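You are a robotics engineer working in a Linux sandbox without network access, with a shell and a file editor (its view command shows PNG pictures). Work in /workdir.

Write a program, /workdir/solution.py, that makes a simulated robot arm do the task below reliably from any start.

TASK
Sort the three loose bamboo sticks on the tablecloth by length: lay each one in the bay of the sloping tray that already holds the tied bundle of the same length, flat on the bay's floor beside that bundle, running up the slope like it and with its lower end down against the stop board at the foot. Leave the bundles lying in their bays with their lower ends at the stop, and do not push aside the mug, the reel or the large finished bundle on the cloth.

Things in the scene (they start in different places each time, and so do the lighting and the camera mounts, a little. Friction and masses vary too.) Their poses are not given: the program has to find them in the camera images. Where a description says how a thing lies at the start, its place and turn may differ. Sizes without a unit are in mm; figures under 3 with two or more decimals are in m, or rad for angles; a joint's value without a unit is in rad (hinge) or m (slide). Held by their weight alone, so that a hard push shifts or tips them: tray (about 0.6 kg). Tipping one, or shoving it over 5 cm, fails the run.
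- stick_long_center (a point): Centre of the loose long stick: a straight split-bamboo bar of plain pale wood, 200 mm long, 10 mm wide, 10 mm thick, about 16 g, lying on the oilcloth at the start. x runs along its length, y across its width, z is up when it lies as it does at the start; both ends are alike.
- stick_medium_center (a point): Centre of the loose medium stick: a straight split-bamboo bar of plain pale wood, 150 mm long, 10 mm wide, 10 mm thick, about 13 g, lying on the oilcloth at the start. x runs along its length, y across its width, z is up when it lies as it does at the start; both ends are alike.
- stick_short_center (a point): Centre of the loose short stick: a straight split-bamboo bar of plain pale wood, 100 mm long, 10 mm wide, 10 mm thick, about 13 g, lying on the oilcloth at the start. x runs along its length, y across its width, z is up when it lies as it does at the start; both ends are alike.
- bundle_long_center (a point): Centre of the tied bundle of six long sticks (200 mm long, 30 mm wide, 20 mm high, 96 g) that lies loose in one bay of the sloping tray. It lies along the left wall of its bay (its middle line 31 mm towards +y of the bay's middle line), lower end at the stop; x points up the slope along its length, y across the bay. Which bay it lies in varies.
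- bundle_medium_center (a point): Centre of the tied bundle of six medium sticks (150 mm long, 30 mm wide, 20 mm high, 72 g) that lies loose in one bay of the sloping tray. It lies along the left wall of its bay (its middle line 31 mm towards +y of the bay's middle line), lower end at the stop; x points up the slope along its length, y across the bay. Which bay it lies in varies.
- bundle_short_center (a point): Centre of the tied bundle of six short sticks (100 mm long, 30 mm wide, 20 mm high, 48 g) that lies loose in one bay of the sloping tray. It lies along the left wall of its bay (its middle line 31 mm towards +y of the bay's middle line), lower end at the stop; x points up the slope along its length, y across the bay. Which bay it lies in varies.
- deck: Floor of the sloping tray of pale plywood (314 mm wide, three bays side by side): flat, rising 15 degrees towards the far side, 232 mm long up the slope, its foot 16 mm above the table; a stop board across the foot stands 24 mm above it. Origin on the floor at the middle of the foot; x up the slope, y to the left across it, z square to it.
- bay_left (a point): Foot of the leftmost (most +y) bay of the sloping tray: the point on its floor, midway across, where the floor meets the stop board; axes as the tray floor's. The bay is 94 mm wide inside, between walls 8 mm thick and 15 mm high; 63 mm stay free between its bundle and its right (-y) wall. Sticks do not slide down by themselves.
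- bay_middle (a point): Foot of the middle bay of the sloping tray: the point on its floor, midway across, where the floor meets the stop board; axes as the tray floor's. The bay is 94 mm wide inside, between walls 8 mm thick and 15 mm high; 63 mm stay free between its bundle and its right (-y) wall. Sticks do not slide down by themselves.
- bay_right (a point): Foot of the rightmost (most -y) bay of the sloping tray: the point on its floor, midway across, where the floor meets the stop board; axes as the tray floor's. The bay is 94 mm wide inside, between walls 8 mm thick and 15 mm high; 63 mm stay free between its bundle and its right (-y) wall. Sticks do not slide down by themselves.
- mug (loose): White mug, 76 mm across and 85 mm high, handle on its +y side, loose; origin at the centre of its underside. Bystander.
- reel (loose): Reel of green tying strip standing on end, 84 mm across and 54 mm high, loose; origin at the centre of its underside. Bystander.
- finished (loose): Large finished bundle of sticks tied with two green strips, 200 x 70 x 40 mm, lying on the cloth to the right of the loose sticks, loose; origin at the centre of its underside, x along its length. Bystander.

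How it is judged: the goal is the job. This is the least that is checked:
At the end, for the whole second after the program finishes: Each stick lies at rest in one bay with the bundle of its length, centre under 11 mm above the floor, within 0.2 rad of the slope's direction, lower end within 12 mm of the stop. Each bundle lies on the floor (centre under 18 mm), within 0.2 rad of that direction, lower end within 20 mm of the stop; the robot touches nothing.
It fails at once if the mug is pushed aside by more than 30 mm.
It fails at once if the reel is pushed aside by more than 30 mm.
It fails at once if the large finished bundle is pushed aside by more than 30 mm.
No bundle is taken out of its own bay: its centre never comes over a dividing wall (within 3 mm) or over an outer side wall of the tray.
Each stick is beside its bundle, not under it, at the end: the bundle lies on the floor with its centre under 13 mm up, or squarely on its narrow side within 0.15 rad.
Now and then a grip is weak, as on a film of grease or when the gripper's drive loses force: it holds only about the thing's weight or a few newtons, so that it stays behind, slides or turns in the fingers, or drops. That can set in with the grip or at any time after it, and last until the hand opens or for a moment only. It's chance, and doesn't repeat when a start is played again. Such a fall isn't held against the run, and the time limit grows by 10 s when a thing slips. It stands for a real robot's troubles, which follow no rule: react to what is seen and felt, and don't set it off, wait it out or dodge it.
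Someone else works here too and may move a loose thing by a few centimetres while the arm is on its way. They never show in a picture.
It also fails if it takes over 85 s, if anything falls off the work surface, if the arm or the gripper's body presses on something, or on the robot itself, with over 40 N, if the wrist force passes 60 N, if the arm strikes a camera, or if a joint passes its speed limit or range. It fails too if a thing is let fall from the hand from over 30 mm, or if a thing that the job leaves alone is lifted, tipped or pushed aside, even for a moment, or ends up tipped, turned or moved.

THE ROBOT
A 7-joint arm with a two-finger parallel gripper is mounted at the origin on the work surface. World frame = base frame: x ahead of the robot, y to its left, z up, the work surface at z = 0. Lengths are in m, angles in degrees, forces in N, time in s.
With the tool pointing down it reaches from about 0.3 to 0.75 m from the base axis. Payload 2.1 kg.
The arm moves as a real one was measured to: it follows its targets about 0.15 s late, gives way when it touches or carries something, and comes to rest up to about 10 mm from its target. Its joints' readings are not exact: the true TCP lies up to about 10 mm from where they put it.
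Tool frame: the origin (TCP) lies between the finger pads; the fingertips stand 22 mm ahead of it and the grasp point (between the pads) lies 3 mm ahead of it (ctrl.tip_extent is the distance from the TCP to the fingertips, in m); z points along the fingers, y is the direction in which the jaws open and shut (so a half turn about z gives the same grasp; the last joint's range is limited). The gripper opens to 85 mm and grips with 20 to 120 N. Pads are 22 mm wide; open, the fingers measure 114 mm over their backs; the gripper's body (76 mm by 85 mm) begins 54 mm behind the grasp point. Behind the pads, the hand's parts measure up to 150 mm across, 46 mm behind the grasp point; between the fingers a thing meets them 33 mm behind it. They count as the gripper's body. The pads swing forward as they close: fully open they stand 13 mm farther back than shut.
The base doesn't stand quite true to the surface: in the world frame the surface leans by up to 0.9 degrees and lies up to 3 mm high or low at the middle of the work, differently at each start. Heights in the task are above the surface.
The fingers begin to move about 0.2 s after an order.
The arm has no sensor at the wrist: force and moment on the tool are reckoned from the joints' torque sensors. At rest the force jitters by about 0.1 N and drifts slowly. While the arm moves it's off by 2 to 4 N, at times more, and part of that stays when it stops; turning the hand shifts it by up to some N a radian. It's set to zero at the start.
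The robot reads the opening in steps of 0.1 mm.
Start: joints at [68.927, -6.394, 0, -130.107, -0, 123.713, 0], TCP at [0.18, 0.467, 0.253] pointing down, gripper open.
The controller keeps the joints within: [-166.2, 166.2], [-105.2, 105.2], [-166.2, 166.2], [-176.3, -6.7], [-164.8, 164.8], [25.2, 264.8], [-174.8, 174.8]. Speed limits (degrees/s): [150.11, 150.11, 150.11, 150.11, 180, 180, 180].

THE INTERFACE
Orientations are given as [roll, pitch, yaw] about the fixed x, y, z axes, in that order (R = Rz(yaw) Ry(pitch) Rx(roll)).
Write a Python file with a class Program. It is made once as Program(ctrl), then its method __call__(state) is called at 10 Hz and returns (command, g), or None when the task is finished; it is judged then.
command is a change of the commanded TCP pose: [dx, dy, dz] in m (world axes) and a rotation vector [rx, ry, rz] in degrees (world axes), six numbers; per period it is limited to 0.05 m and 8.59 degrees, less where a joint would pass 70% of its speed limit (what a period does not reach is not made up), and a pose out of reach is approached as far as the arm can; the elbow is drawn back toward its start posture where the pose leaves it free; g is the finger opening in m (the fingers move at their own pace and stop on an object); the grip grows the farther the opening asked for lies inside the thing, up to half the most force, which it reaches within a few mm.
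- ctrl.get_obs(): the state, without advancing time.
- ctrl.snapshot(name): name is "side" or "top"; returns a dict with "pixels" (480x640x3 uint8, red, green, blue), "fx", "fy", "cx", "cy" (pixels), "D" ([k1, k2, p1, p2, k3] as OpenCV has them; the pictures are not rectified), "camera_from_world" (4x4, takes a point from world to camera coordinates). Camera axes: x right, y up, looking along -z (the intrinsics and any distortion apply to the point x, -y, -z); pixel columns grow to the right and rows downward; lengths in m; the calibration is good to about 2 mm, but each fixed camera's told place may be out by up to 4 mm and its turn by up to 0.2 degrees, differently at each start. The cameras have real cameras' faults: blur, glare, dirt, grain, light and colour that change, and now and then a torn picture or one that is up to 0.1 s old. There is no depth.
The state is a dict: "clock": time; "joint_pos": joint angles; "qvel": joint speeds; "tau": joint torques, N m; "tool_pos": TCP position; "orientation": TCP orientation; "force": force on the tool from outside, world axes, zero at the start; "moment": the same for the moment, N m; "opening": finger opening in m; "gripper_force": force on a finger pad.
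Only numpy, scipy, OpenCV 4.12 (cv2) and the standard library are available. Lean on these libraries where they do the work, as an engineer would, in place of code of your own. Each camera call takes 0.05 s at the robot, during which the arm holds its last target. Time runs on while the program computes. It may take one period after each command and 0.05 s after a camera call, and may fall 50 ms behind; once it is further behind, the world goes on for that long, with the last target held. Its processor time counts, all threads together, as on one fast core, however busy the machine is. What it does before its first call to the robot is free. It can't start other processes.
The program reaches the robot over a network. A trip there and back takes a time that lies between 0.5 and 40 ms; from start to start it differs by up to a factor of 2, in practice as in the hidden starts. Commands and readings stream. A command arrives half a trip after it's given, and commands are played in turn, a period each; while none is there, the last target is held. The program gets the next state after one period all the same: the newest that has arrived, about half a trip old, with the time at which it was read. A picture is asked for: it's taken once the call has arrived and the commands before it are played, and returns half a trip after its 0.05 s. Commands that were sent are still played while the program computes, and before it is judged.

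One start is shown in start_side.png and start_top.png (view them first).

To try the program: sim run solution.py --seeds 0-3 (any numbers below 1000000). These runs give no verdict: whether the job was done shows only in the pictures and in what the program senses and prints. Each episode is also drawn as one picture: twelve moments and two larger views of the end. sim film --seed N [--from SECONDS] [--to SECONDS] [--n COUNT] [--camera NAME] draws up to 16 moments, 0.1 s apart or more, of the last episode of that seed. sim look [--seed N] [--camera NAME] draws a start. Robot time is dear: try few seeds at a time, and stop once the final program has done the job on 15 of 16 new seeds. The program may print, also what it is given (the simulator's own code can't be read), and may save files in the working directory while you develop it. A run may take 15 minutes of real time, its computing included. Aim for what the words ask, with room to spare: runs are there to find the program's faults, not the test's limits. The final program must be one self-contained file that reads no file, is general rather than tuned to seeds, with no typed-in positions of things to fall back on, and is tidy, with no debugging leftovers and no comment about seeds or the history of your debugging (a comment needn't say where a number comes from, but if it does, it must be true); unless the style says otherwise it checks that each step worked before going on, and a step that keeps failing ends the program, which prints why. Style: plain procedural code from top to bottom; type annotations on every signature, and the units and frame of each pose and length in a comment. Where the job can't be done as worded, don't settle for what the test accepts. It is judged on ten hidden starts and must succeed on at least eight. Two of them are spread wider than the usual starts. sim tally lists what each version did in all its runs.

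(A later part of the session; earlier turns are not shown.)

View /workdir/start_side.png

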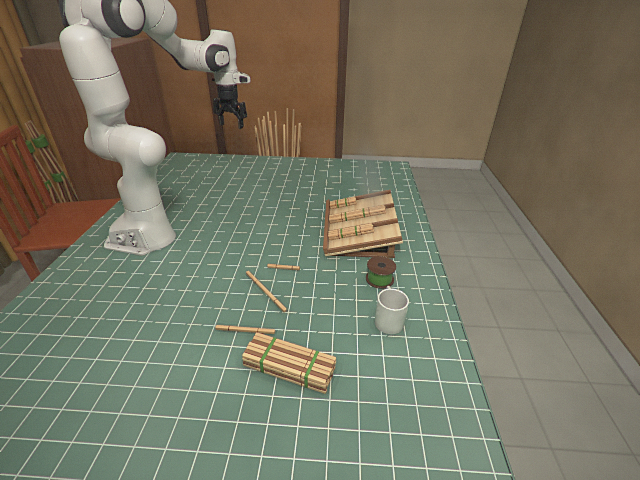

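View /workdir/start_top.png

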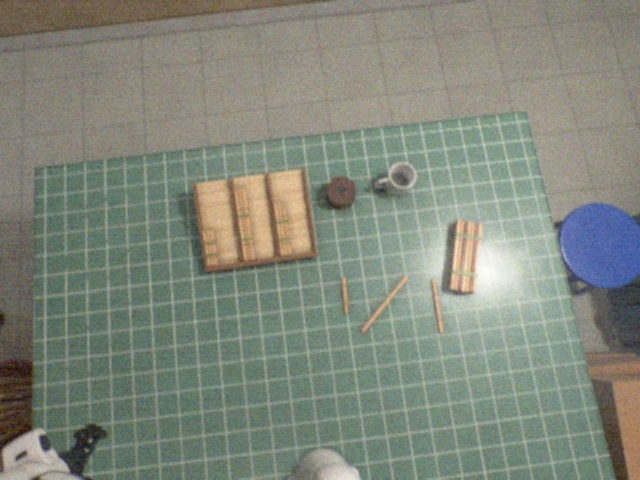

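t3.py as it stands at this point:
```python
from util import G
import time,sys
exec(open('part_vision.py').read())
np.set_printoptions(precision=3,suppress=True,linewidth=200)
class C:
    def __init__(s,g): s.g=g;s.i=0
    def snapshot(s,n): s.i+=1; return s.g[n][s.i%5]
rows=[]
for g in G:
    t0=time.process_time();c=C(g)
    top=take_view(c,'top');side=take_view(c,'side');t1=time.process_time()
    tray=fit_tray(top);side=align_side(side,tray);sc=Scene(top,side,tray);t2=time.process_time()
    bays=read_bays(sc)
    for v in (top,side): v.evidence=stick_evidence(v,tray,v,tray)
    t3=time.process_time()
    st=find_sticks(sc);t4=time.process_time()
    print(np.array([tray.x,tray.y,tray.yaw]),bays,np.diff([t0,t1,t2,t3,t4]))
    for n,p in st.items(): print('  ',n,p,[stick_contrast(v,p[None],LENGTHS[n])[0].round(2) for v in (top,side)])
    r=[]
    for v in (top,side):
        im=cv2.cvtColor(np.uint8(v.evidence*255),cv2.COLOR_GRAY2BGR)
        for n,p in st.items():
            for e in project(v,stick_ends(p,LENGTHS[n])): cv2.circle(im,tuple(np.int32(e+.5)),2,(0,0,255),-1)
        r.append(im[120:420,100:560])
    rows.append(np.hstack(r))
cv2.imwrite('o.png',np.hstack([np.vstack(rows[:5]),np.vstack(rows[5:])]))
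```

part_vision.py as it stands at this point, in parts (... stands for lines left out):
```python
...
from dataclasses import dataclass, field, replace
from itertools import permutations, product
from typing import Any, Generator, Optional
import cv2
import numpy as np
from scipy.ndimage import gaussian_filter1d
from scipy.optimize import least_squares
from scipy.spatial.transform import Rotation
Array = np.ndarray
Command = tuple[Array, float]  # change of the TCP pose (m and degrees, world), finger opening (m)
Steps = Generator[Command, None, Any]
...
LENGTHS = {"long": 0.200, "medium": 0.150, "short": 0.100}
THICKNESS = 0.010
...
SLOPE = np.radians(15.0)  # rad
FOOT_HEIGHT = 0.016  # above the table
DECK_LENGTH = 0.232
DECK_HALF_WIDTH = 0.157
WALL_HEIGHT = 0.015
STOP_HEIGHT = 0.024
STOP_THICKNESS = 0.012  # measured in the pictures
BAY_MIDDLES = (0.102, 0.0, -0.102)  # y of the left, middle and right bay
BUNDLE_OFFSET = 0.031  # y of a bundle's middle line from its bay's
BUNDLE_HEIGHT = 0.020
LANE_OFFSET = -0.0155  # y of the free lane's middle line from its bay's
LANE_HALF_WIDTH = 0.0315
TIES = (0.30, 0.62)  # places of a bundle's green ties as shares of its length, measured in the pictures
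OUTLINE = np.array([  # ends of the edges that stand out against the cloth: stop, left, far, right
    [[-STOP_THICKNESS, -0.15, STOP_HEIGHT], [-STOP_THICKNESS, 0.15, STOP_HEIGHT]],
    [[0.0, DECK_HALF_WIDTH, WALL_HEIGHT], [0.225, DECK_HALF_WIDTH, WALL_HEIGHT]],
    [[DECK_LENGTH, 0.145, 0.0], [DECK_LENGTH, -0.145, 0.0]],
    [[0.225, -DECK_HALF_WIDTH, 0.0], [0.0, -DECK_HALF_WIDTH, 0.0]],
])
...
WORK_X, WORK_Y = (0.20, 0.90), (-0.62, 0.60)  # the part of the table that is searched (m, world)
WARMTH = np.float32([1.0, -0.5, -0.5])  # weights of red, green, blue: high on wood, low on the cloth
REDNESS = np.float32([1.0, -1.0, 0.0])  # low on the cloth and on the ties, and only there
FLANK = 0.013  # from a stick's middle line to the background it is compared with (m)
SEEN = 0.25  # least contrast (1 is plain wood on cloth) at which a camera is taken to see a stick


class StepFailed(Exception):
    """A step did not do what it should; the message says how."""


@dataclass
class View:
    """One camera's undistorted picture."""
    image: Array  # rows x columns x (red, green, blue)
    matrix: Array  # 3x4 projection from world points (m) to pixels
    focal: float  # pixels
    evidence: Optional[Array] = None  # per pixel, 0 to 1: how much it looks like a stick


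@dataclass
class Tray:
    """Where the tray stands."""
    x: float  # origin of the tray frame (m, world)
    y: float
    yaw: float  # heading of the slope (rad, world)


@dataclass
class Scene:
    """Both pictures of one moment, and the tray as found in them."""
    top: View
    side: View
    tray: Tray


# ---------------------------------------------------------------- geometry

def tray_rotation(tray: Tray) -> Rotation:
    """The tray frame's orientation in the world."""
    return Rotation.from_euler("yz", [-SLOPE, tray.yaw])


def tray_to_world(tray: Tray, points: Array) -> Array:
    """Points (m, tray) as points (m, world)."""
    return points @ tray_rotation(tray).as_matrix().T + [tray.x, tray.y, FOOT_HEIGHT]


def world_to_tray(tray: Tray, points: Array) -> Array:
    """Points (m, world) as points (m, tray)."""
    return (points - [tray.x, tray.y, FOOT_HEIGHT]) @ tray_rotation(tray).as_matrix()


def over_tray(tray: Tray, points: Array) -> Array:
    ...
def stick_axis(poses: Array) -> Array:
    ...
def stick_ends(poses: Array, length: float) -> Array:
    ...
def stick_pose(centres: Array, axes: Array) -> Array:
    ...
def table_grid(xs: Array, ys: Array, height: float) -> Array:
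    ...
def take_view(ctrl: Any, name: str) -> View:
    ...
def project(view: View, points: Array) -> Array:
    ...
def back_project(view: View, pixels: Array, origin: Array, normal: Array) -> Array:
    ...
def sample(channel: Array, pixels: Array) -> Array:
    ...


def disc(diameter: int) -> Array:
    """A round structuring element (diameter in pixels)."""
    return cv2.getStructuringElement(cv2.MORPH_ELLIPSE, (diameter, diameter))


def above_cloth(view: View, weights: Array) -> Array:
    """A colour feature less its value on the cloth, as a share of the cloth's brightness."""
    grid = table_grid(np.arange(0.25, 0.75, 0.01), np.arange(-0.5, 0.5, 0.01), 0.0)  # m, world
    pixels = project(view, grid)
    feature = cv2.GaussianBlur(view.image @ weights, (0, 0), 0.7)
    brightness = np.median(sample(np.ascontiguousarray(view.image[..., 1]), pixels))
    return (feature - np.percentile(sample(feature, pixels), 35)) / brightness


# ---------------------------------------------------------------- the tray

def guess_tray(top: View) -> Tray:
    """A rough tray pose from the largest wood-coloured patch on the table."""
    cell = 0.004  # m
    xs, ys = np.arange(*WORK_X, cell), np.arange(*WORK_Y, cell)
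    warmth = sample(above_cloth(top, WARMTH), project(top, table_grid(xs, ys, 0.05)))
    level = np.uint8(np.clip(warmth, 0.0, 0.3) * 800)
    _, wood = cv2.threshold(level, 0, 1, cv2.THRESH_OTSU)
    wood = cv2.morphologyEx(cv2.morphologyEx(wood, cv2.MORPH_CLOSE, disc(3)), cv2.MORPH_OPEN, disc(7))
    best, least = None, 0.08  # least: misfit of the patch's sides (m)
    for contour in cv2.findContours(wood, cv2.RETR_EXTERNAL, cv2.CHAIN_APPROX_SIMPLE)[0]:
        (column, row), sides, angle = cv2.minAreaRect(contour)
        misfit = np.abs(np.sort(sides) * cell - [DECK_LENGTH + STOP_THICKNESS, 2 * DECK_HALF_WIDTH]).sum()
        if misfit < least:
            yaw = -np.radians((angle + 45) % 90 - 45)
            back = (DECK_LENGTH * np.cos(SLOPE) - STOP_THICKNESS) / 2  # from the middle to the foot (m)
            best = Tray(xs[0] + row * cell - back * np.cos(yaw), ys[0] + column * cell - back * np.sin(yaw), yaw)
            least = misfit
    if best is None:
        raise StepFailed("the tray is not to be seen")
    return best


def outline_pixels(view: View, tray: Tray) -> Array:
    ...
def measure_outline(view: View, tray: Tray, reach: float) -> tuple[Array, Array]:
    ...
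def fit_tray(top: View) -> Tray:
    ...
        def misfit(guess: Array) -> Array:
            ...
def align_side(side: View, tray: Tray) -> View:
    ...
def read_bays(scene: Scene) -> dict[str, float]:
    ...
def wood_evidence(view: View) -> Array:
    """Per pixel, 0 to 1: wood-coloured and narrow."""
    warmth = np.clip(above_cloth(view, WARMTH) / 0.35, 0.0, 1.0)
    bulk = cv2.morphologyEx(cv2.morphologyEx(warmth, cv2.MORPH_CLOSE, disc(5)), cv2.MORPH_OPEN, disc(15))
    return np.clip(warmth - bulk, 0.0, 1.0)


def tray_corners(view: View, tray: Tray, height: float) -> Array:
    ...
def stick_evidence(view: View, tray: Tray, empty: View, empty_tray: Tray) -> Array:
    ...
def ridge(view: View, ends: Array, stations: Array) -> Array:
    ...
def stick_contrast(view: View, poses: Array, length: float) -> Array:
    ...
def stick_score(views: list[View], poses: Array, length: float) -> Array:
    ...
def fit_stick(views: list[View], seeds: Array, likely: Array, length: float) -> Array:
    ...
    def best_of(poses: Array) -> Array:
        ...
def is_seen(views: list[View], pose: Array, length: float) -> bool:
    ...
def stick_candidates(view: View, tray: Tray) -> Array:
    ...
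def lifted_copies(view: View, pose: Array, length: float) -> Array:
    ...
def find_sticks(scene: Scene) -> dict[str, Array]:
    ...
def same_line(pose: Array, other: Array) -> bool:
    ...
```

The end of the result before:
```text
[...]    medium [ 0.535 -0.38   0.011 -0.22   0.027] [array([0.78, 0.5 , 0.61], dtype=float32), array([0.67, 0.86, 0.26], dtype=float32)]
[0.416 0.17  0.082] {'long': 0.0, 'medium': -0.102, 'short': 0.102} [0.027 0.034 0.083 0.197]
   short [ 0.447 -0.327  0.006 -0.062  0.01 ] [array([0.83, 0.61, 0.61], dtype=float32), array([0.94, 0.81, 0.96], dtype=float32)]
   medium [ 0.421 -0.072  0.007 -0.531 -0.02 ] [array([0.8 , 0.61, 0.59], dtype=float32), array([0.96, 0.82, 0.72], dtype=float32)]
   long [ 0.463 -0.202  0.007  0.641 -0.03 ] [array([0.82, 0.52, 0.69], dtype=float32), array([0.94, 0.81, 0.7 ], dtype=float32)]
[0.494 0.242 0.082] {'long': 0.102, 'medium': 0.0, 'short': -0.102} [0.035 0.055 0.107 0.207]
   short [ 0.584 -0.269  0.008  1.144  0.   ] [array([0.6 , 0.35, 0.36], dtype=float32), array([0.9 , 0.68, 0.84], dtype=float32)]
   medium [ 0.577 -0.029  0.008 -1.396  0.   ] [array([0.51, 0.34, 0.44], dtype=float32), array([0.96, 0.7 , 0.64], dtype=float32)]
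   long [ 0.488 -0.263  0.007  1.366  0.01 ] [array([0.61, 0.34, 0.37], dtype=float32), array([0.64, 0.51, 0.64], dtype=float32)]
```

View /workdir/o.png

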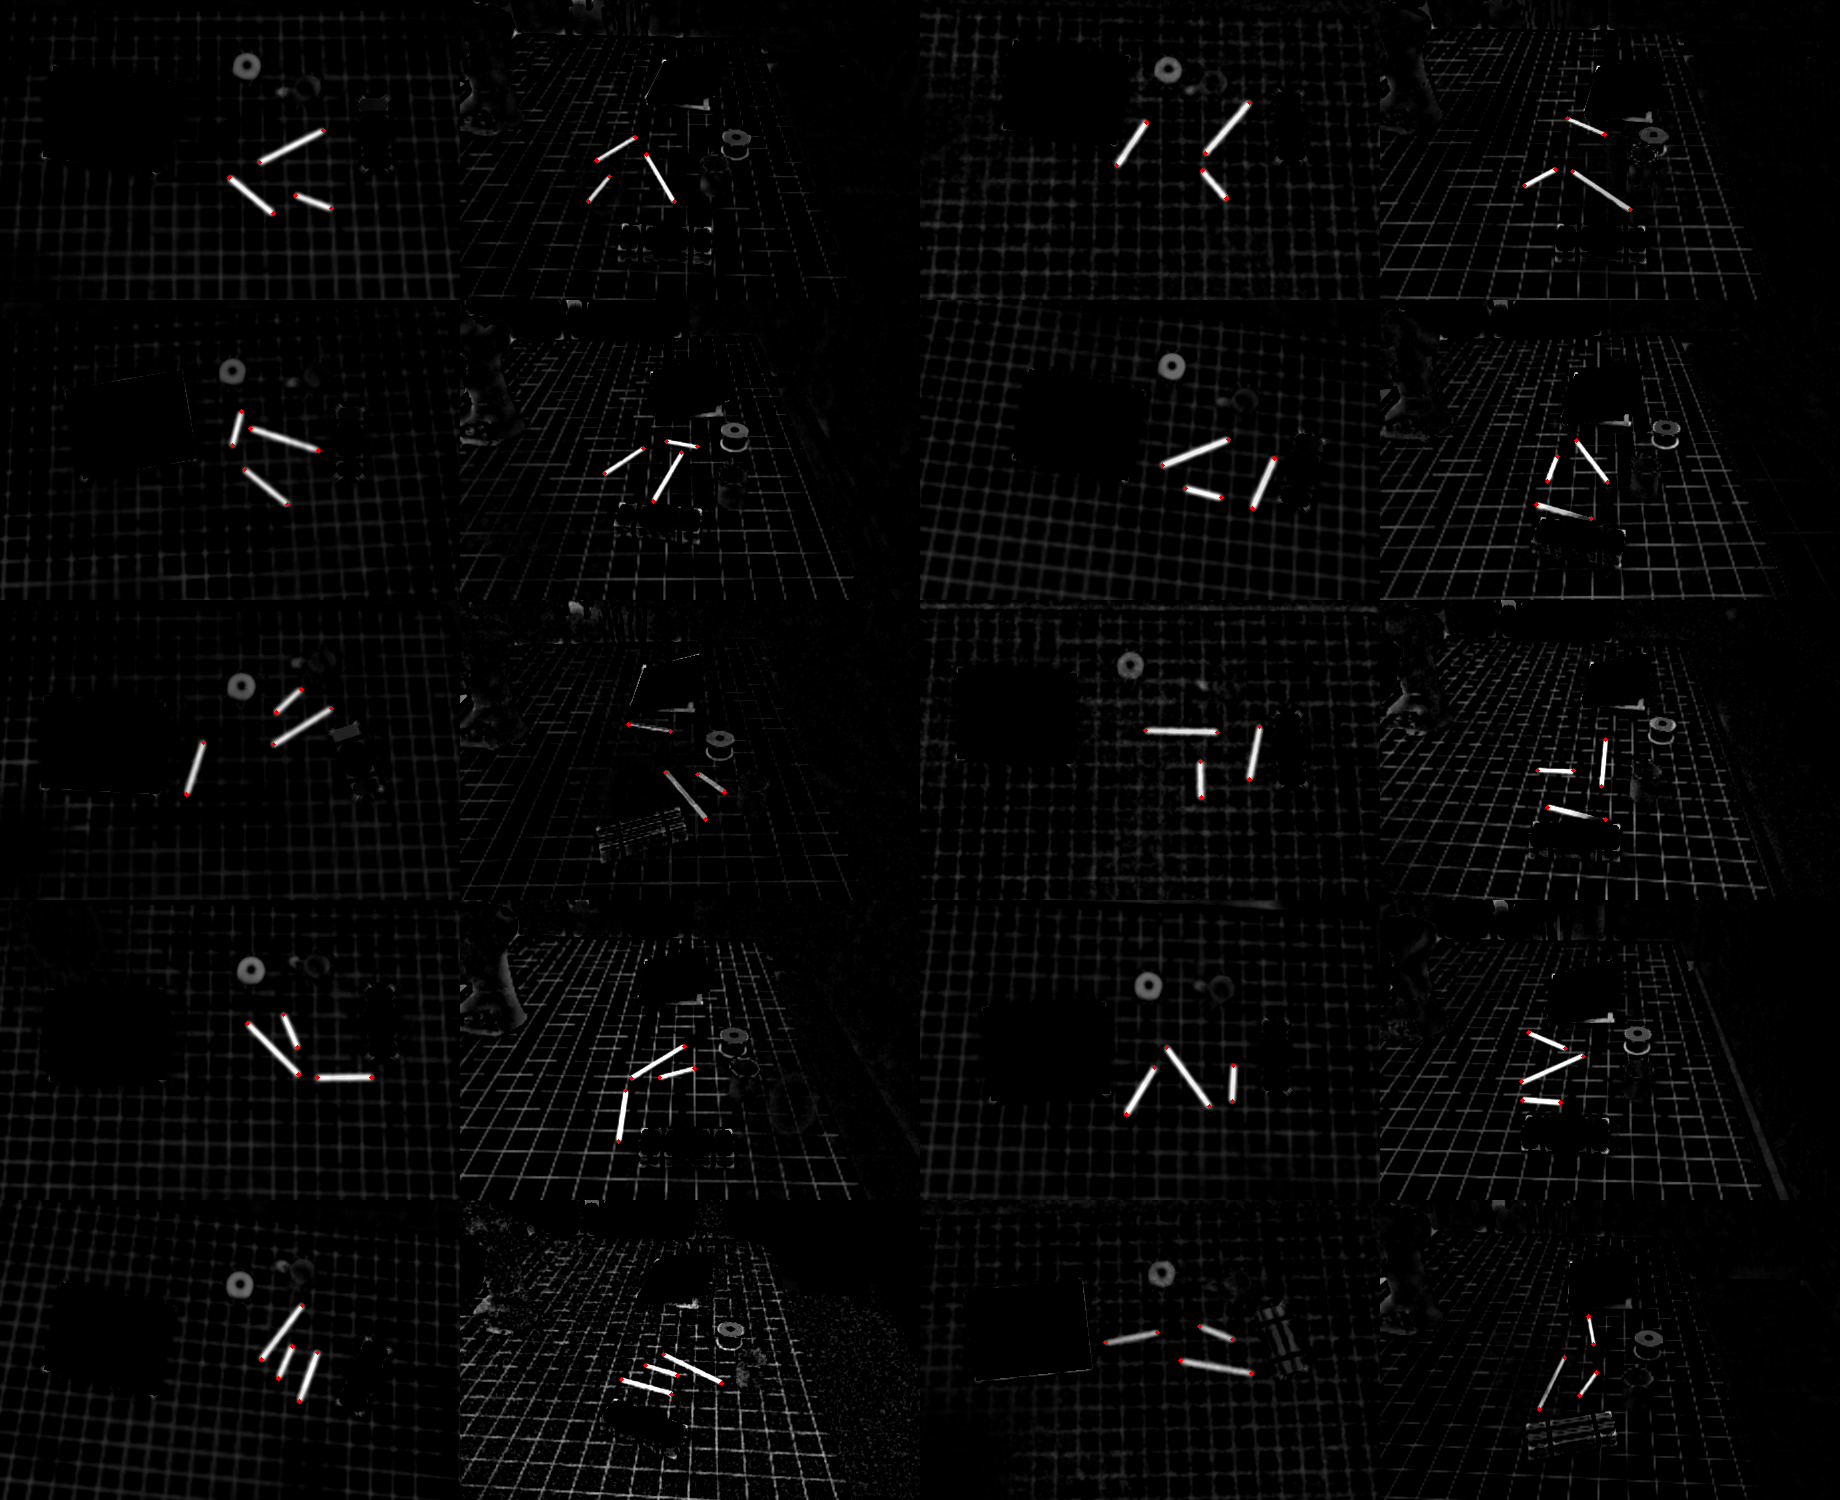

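```bash
cd /workdir; python3 - <<'E'
s=open('part_vision.py').read()
s=s.replace('''def above_cloth(view: View, weights: Array) -> Array:
    """A colour feature less its value on the cloth, as a share of the cloth's brightness."""
    grid = table_grid(np.arange(0.25, 0.75, 0.01), np.arange(-0.5, 0.5, 0.01), 0.0)  # m, world
    pixels = project(view, grid)
    feature = cv2.GaussianBlur(view.image @ weights, (0, 0), 0.7)
    brightness = np.median(sample(np.ascontiguousarray(view.image[..., 1]), pixels))
    return (feature - np.percentile(sample(feature, pixels), 35)) / brightness
''','''def table_level(view: View, channel: Array, percentile: float) -> float:
    """A percentile of a one-channel picture over the middle of the table, most of which is bare cloth."""
    grid = table_grid(np.arange(0.25, 0.75, 0.007), np.arange(-0.5, 0.5, 0.007), 0.0)  # m, world
    return float(np.percentile(sample(channel, project(view, grid)), percentile))


def warmth_map(view: View) -> Array:
    """Per pixel: how much warmer than the cloth its colour is, as a share of the brightness around it."""
    red, green, blue = cv2.split(cv2.GaussianBlur(view.image, (0, 0), 0.7))
    bright = table_level(view, green, 50)
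    warmth = (red - (green + blue) / 2) / np.clip(cv2.blur(green, (15, 15)), 0.5 * bright, bright)
    return warmth - table_level(view, warmth, 35)
''')
s=s.replace('above_cloth(top, WARMTH)','warmth_map(top)').replace('above_cloth(view, WARMTH)','warmth_map(view)')
s=s.replace('''    return np.clip(warmth - bulk, 0.0, 1.0)
''','''    narrow = warmth - bulk
    lines = min(table_level(view, narrow, 93), 0.5)  # what the cloth's printed lines reach
    return np.clip((narrow - lines) / (1.0 - lines), 0.0, 1.0)
''')
s=s.replace('''

class StepFailed''','''
# Hand (m, tool frame).
TIP = 0.022  # from the TCP to the fingertips, jaws shut
PROFILE_HEIGHTS = (0.0, 0.018, 0.025, 0.040, 0.050, 0.062, 0.075)  # behind the fingertips
PROFILE_BACKS = (0.009, 0.011, 0.015, 0.022, 0.033, 0.036, 0.050)  # how far out from a pad's face the hand reaches there
PROFILE_SIDES = (0.011, 0.011, 0.014, 0.014, 0.020, 0.020, 0.038)  # and how far along a held stick
GRASP_OPENINGS = (0.054, 0.046, 0.038, 0.030, 0.024)
RELEASE_OPENING = 0.024
SHUT = 0.0

# Motion.
PERIOD = 0.1  # s
LAG_PERIODS = 3  # how late the measured pose follows the goal
TRAVEL_HEIGHT = 0.145  # TCP height at which a held stick clears the mug and the tray (m, world)
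TOUCH_SPEED = 0.02  # m/s
TOUCH_FORCE = 3.5  # N
BUMP_FORCE = 10.0  # N
LANDING_GAP = 0.011  # between a stick and the stop while the stick is lowered (m, tray)
POINTING_DOWN = Rotation.from_euler("x", np.pi)  # the tool's orientation over a level stick along x (world)

# The job.
MAX_GAP = 0.008  # between a stick in place and the stop (m, tray)
MAX_SKEW = 0.12  # between a stick in place and the slope (rad)
MAX_FAILURES = 6
MAX_TRIES = 5  # for one stick


class StepFailed''',1)
s=s.replace('''

# ---------------------------------------------------------------- geometry''','''

@dataclass
class Grasp:
    """How to take hold of a stick."""
    tips: Array  # the point between the fingertips (m, world)
    turn: Rotation  # the tool's orientation (world)
    opening: float  # m
    along: float  # x of the stick's centre (m, tool)
    merit: float  # the position error that it tolerates, less a charge for being off centre (m)


@dataclass
class Arm:
    """The robot's latest state and what it has been told."""
    ctrl: Any
    state: dict
    goal: Array  # where the TCP should be (m, world)
    turn: Rotation  # how the tool should be turned (world)
    sent: Array  # the pose last commanded: the goal plus the trim (m, world)
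    sent_turn: Rotation
    opening: float  # the opening asked for (m)
    trail: list[tuple[Array, Rotation]]  # the last few goals, oldest first
    trim: Array = field(default_factory=lambda: np.zeros(6))  # makes up for friction and sag (m and rad, world)
    eye_offset: Array = field(default_factory=lambda: np.zeros(3))  # TCP as seen less TCP as read, by the tray (m, world)
    holding: bool = False


# ---------------------------------------------------------------- geometry''',1)
open('part_vision.py','w').write(s)
E
cat > part_motion.py <<'E'


def take_scene(ctrl: Any) -> Scene:
    """Both cameras' pictures, with the tray found in them."""
    top, side = take_view(ctrl, "top"), take_view(ctrl, "side")
    tray = fit_tray(top)
    return Scene(top, align_side(side, tray), tray)


def is_in_place(pose: Array, length: float, tray: Tray, bay: float) -> bool:
    """Whether a stick lies flat in the free lane of the bay with this middle (y in m, tray), down at the stop."""
    x, y, z = world_to_tray(tray, stick_ends(pose, length)).T
    return bool(abs(x.min()) < MAX_GAP and np.abs(y - bay - LANE_OFFSET).max() < LANE_HALF_WIDTH
                and abs(y[1] - y[0]) < MAX_SKEW * length and z.mean() < THICKNESS + 0.002)


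# ---------------------------------------------------------------- choosing a grasp

def bystander_points(scene: Scene) -> Array:
    """Points (m, world) at the heights of the bystanders' tops that neither camera sees as cloth."""
    xs, ys = np.arange(*WORK_X, 0.004), np.arange(*WORK_Y, 0.004)
    solids = []
    for view in (scene.top, scene.side):
        red, green, _ = cv2.split(cv2.GaussianBlur(view.image, (0, 0), 1.0))
        redness = np.log((red + 10) / (green + 10))
        solids.append((view, redness - 0.45 * table_level(view, redness, 35)))
    points = []
    for height in (0.038, 0.054, 0.083):  # m, world: finished bundle, reel, mug
        grid = table_grid(xs, ys, height)
        solid = np.uint8(np.all([sample(excess, project(view, grid)) > 0 for view, excess in solids], axis=0))
        solid = cv2.morphologyEx(cv2.morphologyEx(solid, cv2.MORPH_CLOSE, disc(3)), cv2.MORPH_OPEN, disc(7))
        points.append(grid[(solid > 0) & ~over_tray(scene.tray, grid)])
    return np.concatenate(points)


def tray_points(tray: Tray, bays: dict[str, float]) -> Array:
    """Points (m, world) along the upper edges of the tray's walls, stop board and bundles."""
    edges = [([x, -DECK_HALF_WIDTH, STOP_HEIGHT], [x, DECK_HALF_WIDTH, STOP_HEIGHT]) for x in (0.0, -STOP_THICKNESS)]
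    for name, bay in bays.items():
        edges += [([0, bay + y, WALL_HEIGHT], [DECK_LENGTH, bay + y, WALL_HEIGHT]) for y in (-0.055, -0.047, 0.047, 0.055)]
        edges += [([0, bay + BUNDLE_OFFSET + y, BUNDLE_HEIGHT], [LENGTHS[name], bay + BUNDLE_OFFSET + y, BUNDLE_HEIGHT])
                  for y in (-0.015, 0.0, 0.015)]
    return tray_to_world(tray, np.concatenate([np.linspace(first, last, 50) for first, last in edges]))


def tool_turn(yaw: float, pitch: float, roll: float = 0.0) -> Rotation:
    """The tool's orientation (world) above a stick with this heading and rise, rolled about the stick (rad)."""
    return Rotation.from_euler("xyz", [roll, -pitch, yaw]) * POINTING_DOWN


def plan_grasp(pose: Array, length: float, obstacles: Array) -> Grasp:
    """The place along a stick, and the opening, that leave the hand most room among the obstacles (m, world)."""
    pose = stick_pose(pose[:3], stick_axis(pose) * np.copysign(1.0, np.cos(pose[3])))
    if pose[2] < 0.018 and abs(pose[4]) * length < 0.012:  # flat on the cloth
        pose[[2, 4]] = THICKNESS / 2, 0.0
    turn = tool_turn(pose[3], pose[4])
    underside = pose[:3] + turn.apply([0, 0, THICKNESS / 2])  # m, world
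    points = (obstacles - underside) @ turn.as_matrix()  # m, tool axes
    x, y, z = points[(points[:, 2] < -0.002) & (np.linalg.norm(points, axis=1) < 0.22)].T
    backs, sides = np.interp(-z, PROFILE_HEIGHTS, PROFILE_BACKS), np.interp(-z, PROFILE_HEIGHTS, PROFILE_SIDES)
    most = round((length / 2 - 0.03) / 0.01)
    grasps = []
    for shift, opening in product(0.01 * np.arange(-most, most + 1), GRASP_OPENINGS):
        room = np.maximum(np.abs(x - shift) - sides, np.abs(y) - opening / 2 - backs).min(initial=1.0)
        merit = min(room, (opening - THICKNESS) / 2) - 0.12 * abs(shift)
        grasps.append(Grasp(underside + shift * stick_axis(pose), turn, opening, -shift, merit))
    return max(grasps, key=lambda grasp: grasp.merit)


def choose_grasp(scene: Scene, bays: dict[str, float], sticks: dict[str, Array], names: list[str]) -> tuple[str, Grasp]:
    """Of the named sticks the one with most room around it, and its grasp."""
    fixed = [bystander_points(scene), tray_points(scene.tray, bays)]
    grasps = {}
    for name in names:
        others = [np.linspace(*stick_ends(pose, LENGTHS[other]), 40) + [0, 0, THICKNESS / 2]
                  + side * tool_turn(pose[3], 0.0).apply([0, THICKNESS / 2, 0])
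                  for other, pose in sticks.items() if other != name for side in (-1, 1)]
        grasps[name] = plan_grasp(sticks[name], LENGTHS[name], np.concatenate(fixed + others))
    return max(grasps.items(), key=lambda item: item[1].merit)


# ---------------------------------------------------------------- moving

def measured_turn(state: dict) -> Rotation:
    """The tool's orientation (world) as the robot reads it."""
    return Rotation.from_euler("xyz", state["orientation"], degrees=True)


def step(arm: Arm, goal: Array, turn: Rotation) -> Steps:
    """One period toward a TCP goal (m, world), trimming out what the arm lacks across its line of motion."""
    due, due_turn = arm.trail[0]
    motion, error = goal - due, due - arm.state["tool_pos"]
    distance = np.linalg.norm(motion)
    if distance < 0.05 and (turn * due_turn.inv()).magnitude() < 0.03:
        if distance > 0.001:
            error -= motion * (error @ motion) / distance ** 2
        twist = (due_turn * measured_turn(arm.state).inv()).as_rotvec()
        arm.trim += np.concatenate([0.25 * np.clip(error, -0.006, 0.006), 0.15 * np.clip(twist, -0.03, 0.03)])
    target, target_turn = goal + arm.trim[:3], Rotation.from_rotvec(arm.trim[3:]) * turn
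    command = np.concatenate([target - arm.sent, (target_turn * arm.sent_turn.inv()).as_rotvec(degrees=True)])
    arm.goal, arm.turn, arm.sent, arm.sent_turn = goal, turn, target, target_turn
    arm.trail = (arm.trail + [(goal, turn)])[-LAG_PERIODS:]
    yield command, arm.opening
    if arm.holding and arm.state["opening"] < THICKNESS / 2:
        arm.holding = False
        raise StepFailed("the stick slipped out of the fingers")


def hold(arm: Arm, duration: float) -> Steps:
    """Keep the goal for a time (s)."""
    for _ in range(round(duration / PERIOD)):
        yield from step(arm, arm.goal, arm.turn)


def settle(arm: Arm, tolerance: float) -> Steps:
    """Wait until the TCP is at its goal within a tolerance (m)."""
    yield from hold(arm, LAG_PERIODS * PERIOD)
    for _ in range(12):
        if np.linalg.norm(arm.goal - arm.state["tool_pos"]) < tolerance:
            return
        yield from hold(arm, PERIOD)
    if np.linalg.norm(arm.goal - arm.state["tool_pos"]) > tolerance + 0.005:
        arm.trim[:] = np.clip(arm.trim, -0.02, 0.02)
        raise StepFailed("the arm does not reach its goal")


def rebase(arm: Arm, goal: Array) -> None:
    """Jump the goal to a point (m, world) near the TCP, as after a contact."""
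    arm.goal = goal
    arm.trail = [(goal, arm.turn)] * LAG_PERIODS


def move(arm: Arm, goal: Array, turn: Rotation, speed: float = 0.4, guarded: bool = False) -> Steps:
    """Swing smoothly round the base to a TCP goal (m, world) at a mean speed (m/s); if guarded, stop at a bump."""
    first, last = (np.array([np.hypot(x, y), np.arctan2(y, x), z]) for x, y, z in (arm.goal, goal))  # m, rad, m
    first_turn, twist = arm.turn, (turn * arm.turn.inv()).as_rotvec()
    distance, swing = np.linalg.norm(goal - arm.goal), last[1] - first[1]
    duration = max(distance / speed, 1.9 * np.sqrt(distance), abs(swing) / 0.95,
                   np.linalg.norm(twist - [0, 0, swing]) / 1.15, np.linalg.norm(twist) / 0.95, PERIOD)
    count = int(np.ceil(duration / PERIOD))
    force, fingers = arm.state["force"], first_turn.apply([0, 0, 1])
    for share in np.arange(1, count + 1) / count:
        share = share * share * (3 - 2 * share)
        radius, angle, height = first + (last - first) * share
        point = np.array([radius * np.cos(angle), radius * np.sin(angle), height])
        yield from step(arm, point, Rotation.from_rotvec(twist * share) * first_turn)
        if guarded and (force - arm.state["force"]) @ fingers > BUMP_FORCE:
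            rebase(arm, arm.state["tool_pos"] - 0.005 * fingers)
            raise StepFailed("the hand bumped into something on its way down")


def feel_down(arm: Arm, depth: float, limit: float = TOUCH_FORCE) -> Steps:
    """Creep along the fingers by at most depth (m) until a force (N) is felt; returns whether it was."""
    fingers, start = arm.turn.apply([0, 0, 1]), arm.goal
    resting = -arm.state["force"] @ fingers
    pushes = [resting]
    while (arm.state["tool_pos"] - start) @ fingers < depth and (arm.goal - start) @ fingers < depth + 0.02:
        yield from step(arm, arm.goal + fingers * TOUCH_SPEED * PERIOD, arm.turn)
        push = -arm.state["force"] @ fingers
        on_pads = not arm.holding and arm.state["gripper_force"] > 1.0
        if on_pads or push - np.median(pushes) > limit:
            rebase(arm, arm.goal + fingers * ((arm.state["tool_pos"] - arm.goal) @ fingers))
            return True
        pushes.append(push)
    rebase(arm, start + fingers * depth)
    return False


def rise(arm: Arm) -> Steps:
    """Draw the hand back along its fingers, gently at first, up to travel height."""
    back = arm.turn.apply([0, 0, -1])
    if arm.goal[2] < TRAVEL_HEIGHT - 0.01:
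        for stride in (0.003, 0.005, 0.007, 0.009):  # m
            yield from step(arm, arm.goal + back * stride, arm.turn)
        distance = max((TRAVEL_HEIGHT - arm.goal[2]) / back[2], 0.025)
        yield from move(arm, arm.goal + back * distance, arm.turn)


def release(arm: Arm) -> Steps:
    """Open the fingers just clear of the stick."""
    arm.holding, arm.opening = False, RELEASE_OPENING
    yield from hold(arm, 0.4)
    for _ in range(15):
        if arm.state["opening"] > RELEASE_OPENING - 0.002:
            return
        yield from hold(arm, PERIOD)
    raise StepFailed("the fingers do not open")


# ---------------------------------------------------------------- the steps of the job

def check_unmoved(ctrl: Any, scene: Scene, pose: Array, length: float) -> None:
    """Make sure with the side camera, which sees under the hand, that a stick on the cloth is where it was."""
    before = stick_score([scene.side], pose[None], length)[0]
    if before > 2 * SEEN and not over_tray(scene.tray, stick_ends(pose, length)).any():
        side = replace(take_view(ctrl, "side"), matrix=scene.side.matrix)
        side.evidence = wood_evidence(side)
        if stick_score([side], pose[None], length)[0] < 0.5 * before:
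            raise StepFailed("the stick has been moved")


def pick(arm: Arm, scene: Scene, pose: Array, length: float, grasp: Grasp) -> Steps:
    """Take a stick with the fingertips down on what it lies on, and lift it to travel height."""
    fingers = grasp.turn.apply([0, 0, 1])
    nearness = np.clip(1.0 - (scene.tray.y - DECK_HALF_WIDTH - grasp.tips[1]) / 0.4, 0.0, 1.0)  # 1 at the tray
    target = grasp.tips - TIP * fingers - nearness * arm.eye_offset  # TCP (m, world)
    arm.opening = grasp.opening
    yield from move(arm, target + fingers * min((TRAVEL_HEIGHT - target[2]) / fingers[2], -0.07), grasp.turn)
    yield from hold(arm, 0.2)
    check_unmoved(arm.ctrl, scene, pose, length)
    yield from move(arm, target - 0.018 * fingers, grasp.turn, speed=0.11, guarded=True)
    yield from settle(arm, 0.003)
    touched = yield from feel_down(arm, 0.036 if grasp.tips[2] < 0.002 else 0.027)
    if touched:
        swing = 0.013 * (grasp.opening / 0.085) ** 2.3  # how far the pads advance as they close (m)
        rebase(arm, arm.goal - fingers * (swing + 0.001))
    arm.opening = SHUT
    yield from hold(arm, 0.4)
    for _ in range(10):
        before = arm.state["opening"]
        yield from hold(arm, PERIOD)
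        if before < grasp.opening - 0.002 and before - arm.state["opening"] < 0.0005:
            break
    if not 0.8 * THICKNESS < arm.state["opening"] < 1.25 * THICKNESS:
        closed = arm.state["opening"]
        arm.opening = grasp.opening
        yield from hold(arm, 0.6)
        raise StepFailed(f"the fingers closed to {closed * 1000:.1f} mm, which is not a stick")
    arm.holding = True
    yield from rise(arm)


def inspect(arm: Arm, tray: Tray, length: float, along: float, tries: int) -> Steps:
    """Show the held stick to both cameras over the cloth in front of the tray, and update the arm's eye offset.

    along is the expected x of the stick's centre (m, tool). Returns the tray, that x as measured, and the
    angle (rad) by which the stick's upper end has turned toward the wrist.
    """
    beside = 0.30 + 0.05 * (tries % 3) - tray.y  # y (m, tray); another background for each try
    spot = tray_to_world(tray, np.array([-0.045 - length / 2 - along, beside, 0.0]))
    spot[2] = TRAVEL_HEIGHT - 0.01
    yield from move(arm, spot, tool_turn(tray.yaw, 0.0, np.radians(-22)))  # the wrist leans out of the top view
    yield from hold(arm, 0.5)
    scene = take_scene(arm.ctrl)
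    state = arm.ctrl.get_obs()
    views = [scene.top, scene.side]
    for view in views:
        view.evidence = wood_evidence(view)
    turn = measured_turn(state)
    held = np.array([along, 0.0, TIP - THICKNESS / 2])  # the stick's centre (m, tool)
    likely = stick_pose(state["tool_pos"] + turn.apply(held) + arm.eye_offset, turn.apply([1, 0, 0]))
    across = np.arange(-0.016, 0.017, 0.004)
    guesses = np.array(list(product(np.arange(-0.04, 0.041, 0.01), across, across, np.arange(-0.3, 0.31, 0.075))))
    axes = np.stack([np.cos(guesses[:, 3]), 0 * guesses[:, 3], np.sin(guesses[:, 3])], 1)
    pose = fit_stick(views, stick_pose(likely[:3] + turn.apply(guesses[:, :3]), turn.apply(axes)), likely, length)
    if not is_seen(views, pose, length):
        raise StepFailed("the stick does not sit squarely in the fingers")
    seen = turn.inv().apply(pose[:3] - state["tool_pos"])  # the stick's centre (m, tool)
    held[0] = seen[0]
    arm.eye_offset = turn.apply(seen - held)
    axis = turn.inv().apply(stick_axis(pose))
    return scene.tray, held[0], np.arctan2(-axis[2], axis[0])


def place(arm: Arm, tray: Tray, bay: float, length: float, along: float, tilt: float) -> Steps:
    """Lay the held stick in the free lane of a bay (y in m, tray), slide it to the stop and let go.

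    along is the x of the stick's centre (m, tool), tilt how far it has turned in the fingers (rad).
    """
    uphill, _, normal = tray_rotation(tray).as_matrix().T
    turn = tool_turn(tray.yaw, SLOPE - tilt)
    grip = tray_to_world(tray, np.array([LANDING_GAP + length / 2 - along, bay + LANE_OFFSET, THICKNESS / 2]))
    target = grip - turn.apply([0, 0, TIP - THICKNESS / 2]) - arm.eye_offset  # TCP (m, world)
    yield from move(arm, target + 0.065 * normal, turn)
    yield from move(arm, target + 0.03 * normal, turn, guarded=True)
    yield from settle(arm, 0.002)
    touched = yield from feel_down(arm, 0.045)
    height = (arm.goal - target) @ normal  # m, tray
    if not touched or height > 0.011:
        raise StepFailed("the stick did not come down on the bay's floor")
    yield from slide_to_stop(arm, target - LANDING_GAP * uphill, uphill, normal)
    yield from release(arm)


def slide_to_stop(arm: Arm, end: Array, uphill: Array, normal: Array) -> Steps:
    """Slide the stick down the slope until the TCP is just past end (m, world), where the stick meets the stop.

    The grip is loosened first, so that the pads slip along the stick instead of dragging the tray.
    """
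    rebase(arm, arm.goal + 0.0015 * normal)
    for o in PROBE:
        arm.opening = o
        yield from hold(arm, 0.5)
    for _ in range(30):
        if (arm.state["tool_pos"] - end) @ uphill < -0.001:
            break
        yield from step(arm, arm.goal - 0.0015 * uphill, arm.turn)
    else:
        raise StepFailed("the stick does not slide")
    rebase(arm, arm.goal + uphill * ((arm.state["tool_pos"] - arm.goal) @ uphill))


def put_down(arm: Arm, tray: Tray) -> Steps:
    """Lay a badly held stick on the cloth in front of the tray, pressing it flat, to take it afresh."""
    yield from rise(arm)
    spot = tray_to_world(tray, np.array([-0.16, 0.32 - tray.y, 0.0]))  # m, world
    spot[2] = TRAVEL_HEIGHT
    yield from move(arm, spot, tool_turn(tray.yaw, 0.0))
    yield from move(arm, np.array([spot[0], spot[1], TIP + 0.025]), arm.turn, speed=0.06)
    yield from feel_down(arm, 0.04, BUMP_FORCE)
    yield from release(arm)


def withdraw(arm: Arm, tray: Optional[Tray], lookout: Array) -> Steps:
    """Empty the hand and go back to the lookout (m, world), from where the arm hides nothing."""
    if arm.holding:
        try:
            yield from put_down(arm, tray)
        except StepFailed as failure:
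            print(f"While putting the stick down, {failure}.")
    if np.linalg.norm(arm.goal - lookout) > 0.01:
        yield from rise(arm)
        yield from move(arm, lookout, tool_turn(0.0, 0.0))
    yield from hold(arm, 0.2)


def sort_sticks(arm: Arm) -> Steps:
    """The whole job: look, move one stick, and look again, until all are in place."""
    lookout = arm.goal
    empty: Optional[Scene] = None
    tray: Optional[Tray] = None
    tries = dict.fromkeys(LENGTHS, 0)
    failures = 0
    while True:
        try:
            scene = take_scene(arm.ctrl)
            tray = scene.tray
            if empty is None:
                bays, empty = read_bays(scene), scene
            for view, empty_view in ((scene.top, empty.top), (scene.side, empty.side)):
                view.evidence = stick_evidence(view, tray, empty_view, empty.tray)
            sticks = find_sticks(scene)
            astray = [name for name, pose in sticks.items() if not is_in_place(pose, LENGTHS[name], tray, bays[name])]
            if not astray:
                if len(sticks) < len(LENGTHS):
                    raise StepFailed(f"no sign of the {' and '.join(sorted(LENGTHS.keys() - sticks))} stick")
                print("Done: all three sticks are seen in their bays.")
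                return
            names = [name for name in astray if tries[name] < MAX_TRIES]
            if not names:
                print(f"Giving up: the {astray[0]} stick is not in place after {MAX_TRIES} tries.")
                return
            name, grasp = choose_grasp(scene, bays, sticks, names)
            tries[name] += 1
            yield from pick(arm, scene, sticks[name], LENGTHS[name], grasp)
            tray, along, tilt = yield from inspect(arm, tray, LENGTHS[name], grasp.along, tries[name] - 1)
            yield from place(arm, tray, bays[name], LENGTHS[name], along, tilt)
        except StepFailed as failure:
            failures += 1
            print(f"At {arm.state['clock']:.1f} s, {failure}.")
        yield from withdraw(arm, tray, lookout)
        if failures >= MAX_FAILURES:
            print(f"Giving up after {failures} failed steps.")
            return


class Program:
    """Plays sort_sticks one period at a time."""

    def __init__(self, ctrl: Any) -> None:
        state = ctrl.get_obs()
        position, turn = np.array(state["tool_pos"]), measured_turn(state)  # m, world
        self.arm = Arm(ctrl, state, position, turn, position, turn, state["opening"], [(position, turn)] * LAG_PERIODS)
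        self.steps = sort_sticks(self.arm)

    def __call__(self, state: dict) -> Optional[Command]:
        self.arm.state = state
        return next(self.steps, None)
E
cat > part_dev.py <<'E'


# ---- development logging
import pickle, sys, time, os
LOG=[];REC=[]
def _wrap(name):
    f=globals()[name]
    def g(*a,**k):
        r=f(*a,**k); clock=ARM[0].state['clock']
        if name=='take_view': REC.append((clock,name,a[1],(np.uint8(r.image),r.matrix,r.focal)))
        elif name=='choose_grasp': print(f'{clock:.1f} grasp',r[0],r[1].tips.round(3),r[1].opening,round(r[1].along,3),round(r[1].merit,4))
        elif name=='is_in_place':
            e=world_to_tray(a[2],stick_ends(a[0],a[1]))-[0,a[3]+LANE_OFFSET,0]
            if over_tray(a[2],a[0][:3]): print(f'{clock:.1f}  in tray',a[1],(e*1e3).round(1).tolist(),r)
        elif name=='fit_tray': REC.append((clock,name,r.x,r.y,r.yaw))
        return r
    globals()[name]=g
for n in ('take_view','choose_grasp','is_in_place','fit_tray'): _wrap(n)
def _wrapg(name):
    f=globals()[name]
    def g(*a,**k):
        r=yield from f(*a,**k); arm=ARM[0]; clock=arm.state['clock']
        if name=='inspect': print(f'{clock:.1f} inspect tray',np.round([r[0].x*1e3,r[0].y*1e3,np.degrees(r[0].yaw)],1),'along',round((r[1]-a[3])*1e3,1),'tilt',round(np.degrees(r[2]),1),'eye',(arm.eye_offset*1e3).round(1)); REC.append((clock,name,a[2],a[3],arm.state))
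        if name=='feel_down':
            L=sys._getframe(1).f_locals
            if 'target' in L: print(f'{clock:.1f} touch',r,'early by',round(-(arm.goal-L['target'])@arm.turn.apply([0,0,1])*1e3,1))
        return r
    globals()[name]=g
for n in ('inspect','feel_down'): _wrapg(n)
ARM=[]
_P=Program
class Program(_P):
    def __call__(s,st):
        ARM[:]=[s.arm]
        try: r=_P.__call__(s,st)
        except Exception:
            import traceback; print(traceback.format_exc()); r=None
        g=s.steps;tag=[]
        while g is not None and g.gi_frame is not None:
            if g.gi_code.co_name not in('g','step','sort_sticks'): tag.append(g.gi_code.co_name)
            g=g.gi_yieldfrom
        LOG.append(('/'.join(tag),st,s.arm.goal.copy(),s.arm.turn.as_quat(),s.arm.trim.copy(),s.arm.opening))
        if r is None or st['clock']>83 and not hasattr(s,'saved'):
            s.saved=1
            t=[x for x in REC if x[1]=='fit_tray']
            if t: print('tray shift',(np.subtract(t[-1][2:],t[0][2:])*[1e3,1e3,57.3]).round(1))
            fn='/workdir/data/r_%d_%d.pkl'%(t[0][2]*1e3,t[0][3]*1e3) if t else '/workdir/data/r_x.pkl'
            pickle.dump((LOG,REC),open(fn,'wb')); print(fn)
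        return r
E
cat > show.py <<'E'
import pickle,numpy as np,sys
from scipy.spatial.transform import Rotation as Rot
np.set_printoptions(precision=1,suppress=True,linewidth=200)
log,rec=pickle.load(open(sys.argv[1],'rb'))
a,b=float(sys.argv[2]),float(sys.argv[3])
for tag,st,p,q,trim,o in log:
    if a<=st['clock']<=b:
        R=Rot.from_quat(q)
        print(f"{st['clock']:.1f} {tag[-26:]:26s}",st['tool_pos']*1e3,'e',R.inv().apply(p-st['tool_pos'])*1e3,'F',R.inv().apply(st['force']),round(o*1e3,1),round(st['opening']*1e3,1),round(st['gripper_force'],1))
E
(cat part_vision.py part_motion.py part_dev.py; echo "PROBE=(.008,.009,.0095,.0097,.0098,.0099)") > dev.py; sim run dev.py --seeds 0
```

```text
seed 0: ran (63.08 s, 0.56 s of it while the program computed)
  peaks (forces smoothed over 0.04 s; joint_speed as a share of its limit): {'wrist_N': 16.04, 'joint_speed': 0.52}
  printed:
    0.0 grasp long [ 0.545 -0.258 -0.   ] 0.054 -0.0 0.022
    6.3 touch True early by 1.6
    At 7.6 s, the fingers closed to 7.9 mm, which is not a stick.
    10.9 grasp long [ 0.55  -0.252  0.   ] 0.054 -0.0 0.022
    16.8 touch True early by 1.6
    At 18.1 s, the fingers closed to 7.9 mm, which is not a stick.
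    21.4 grasp long [ 0.556 -0.249  0.   ] 0.054 -0.0 0.022
    27.2 touch True early by 1.7
    At 28.5 s, the fingers closed to 7.9 mm, which is not a stick.
    31.8 grasp medium [ 0.411 -0.143  0.   ] 0.054 -0.0 0.022
    At 37.1 s, the arm does not reach its goal.
    40.4 grasp medium [ 0.41  -0.141  0.   ] 0.054 -0.0 0.022
    46.8 touch True early by 1.2
    At 48.1 s, the fingers closed to 7.7 mm, which is not a stick.
    51.4 grasp medium [ 0.41  -0.144  0.   ] 0.054 -0.0 0.022
    57.2 touch True early by 1.2
    At 58.5 s, the fingers closed to 7.9 mm, which is not a stick.
    Giving up after 6 failed steps.
    tray shift [-0.   0.1 -0. ]
    /workdir/data/r_511_260.pkl
seed 0 drawn, picture: /workdir/pics/film_12_0.png
1 run
```

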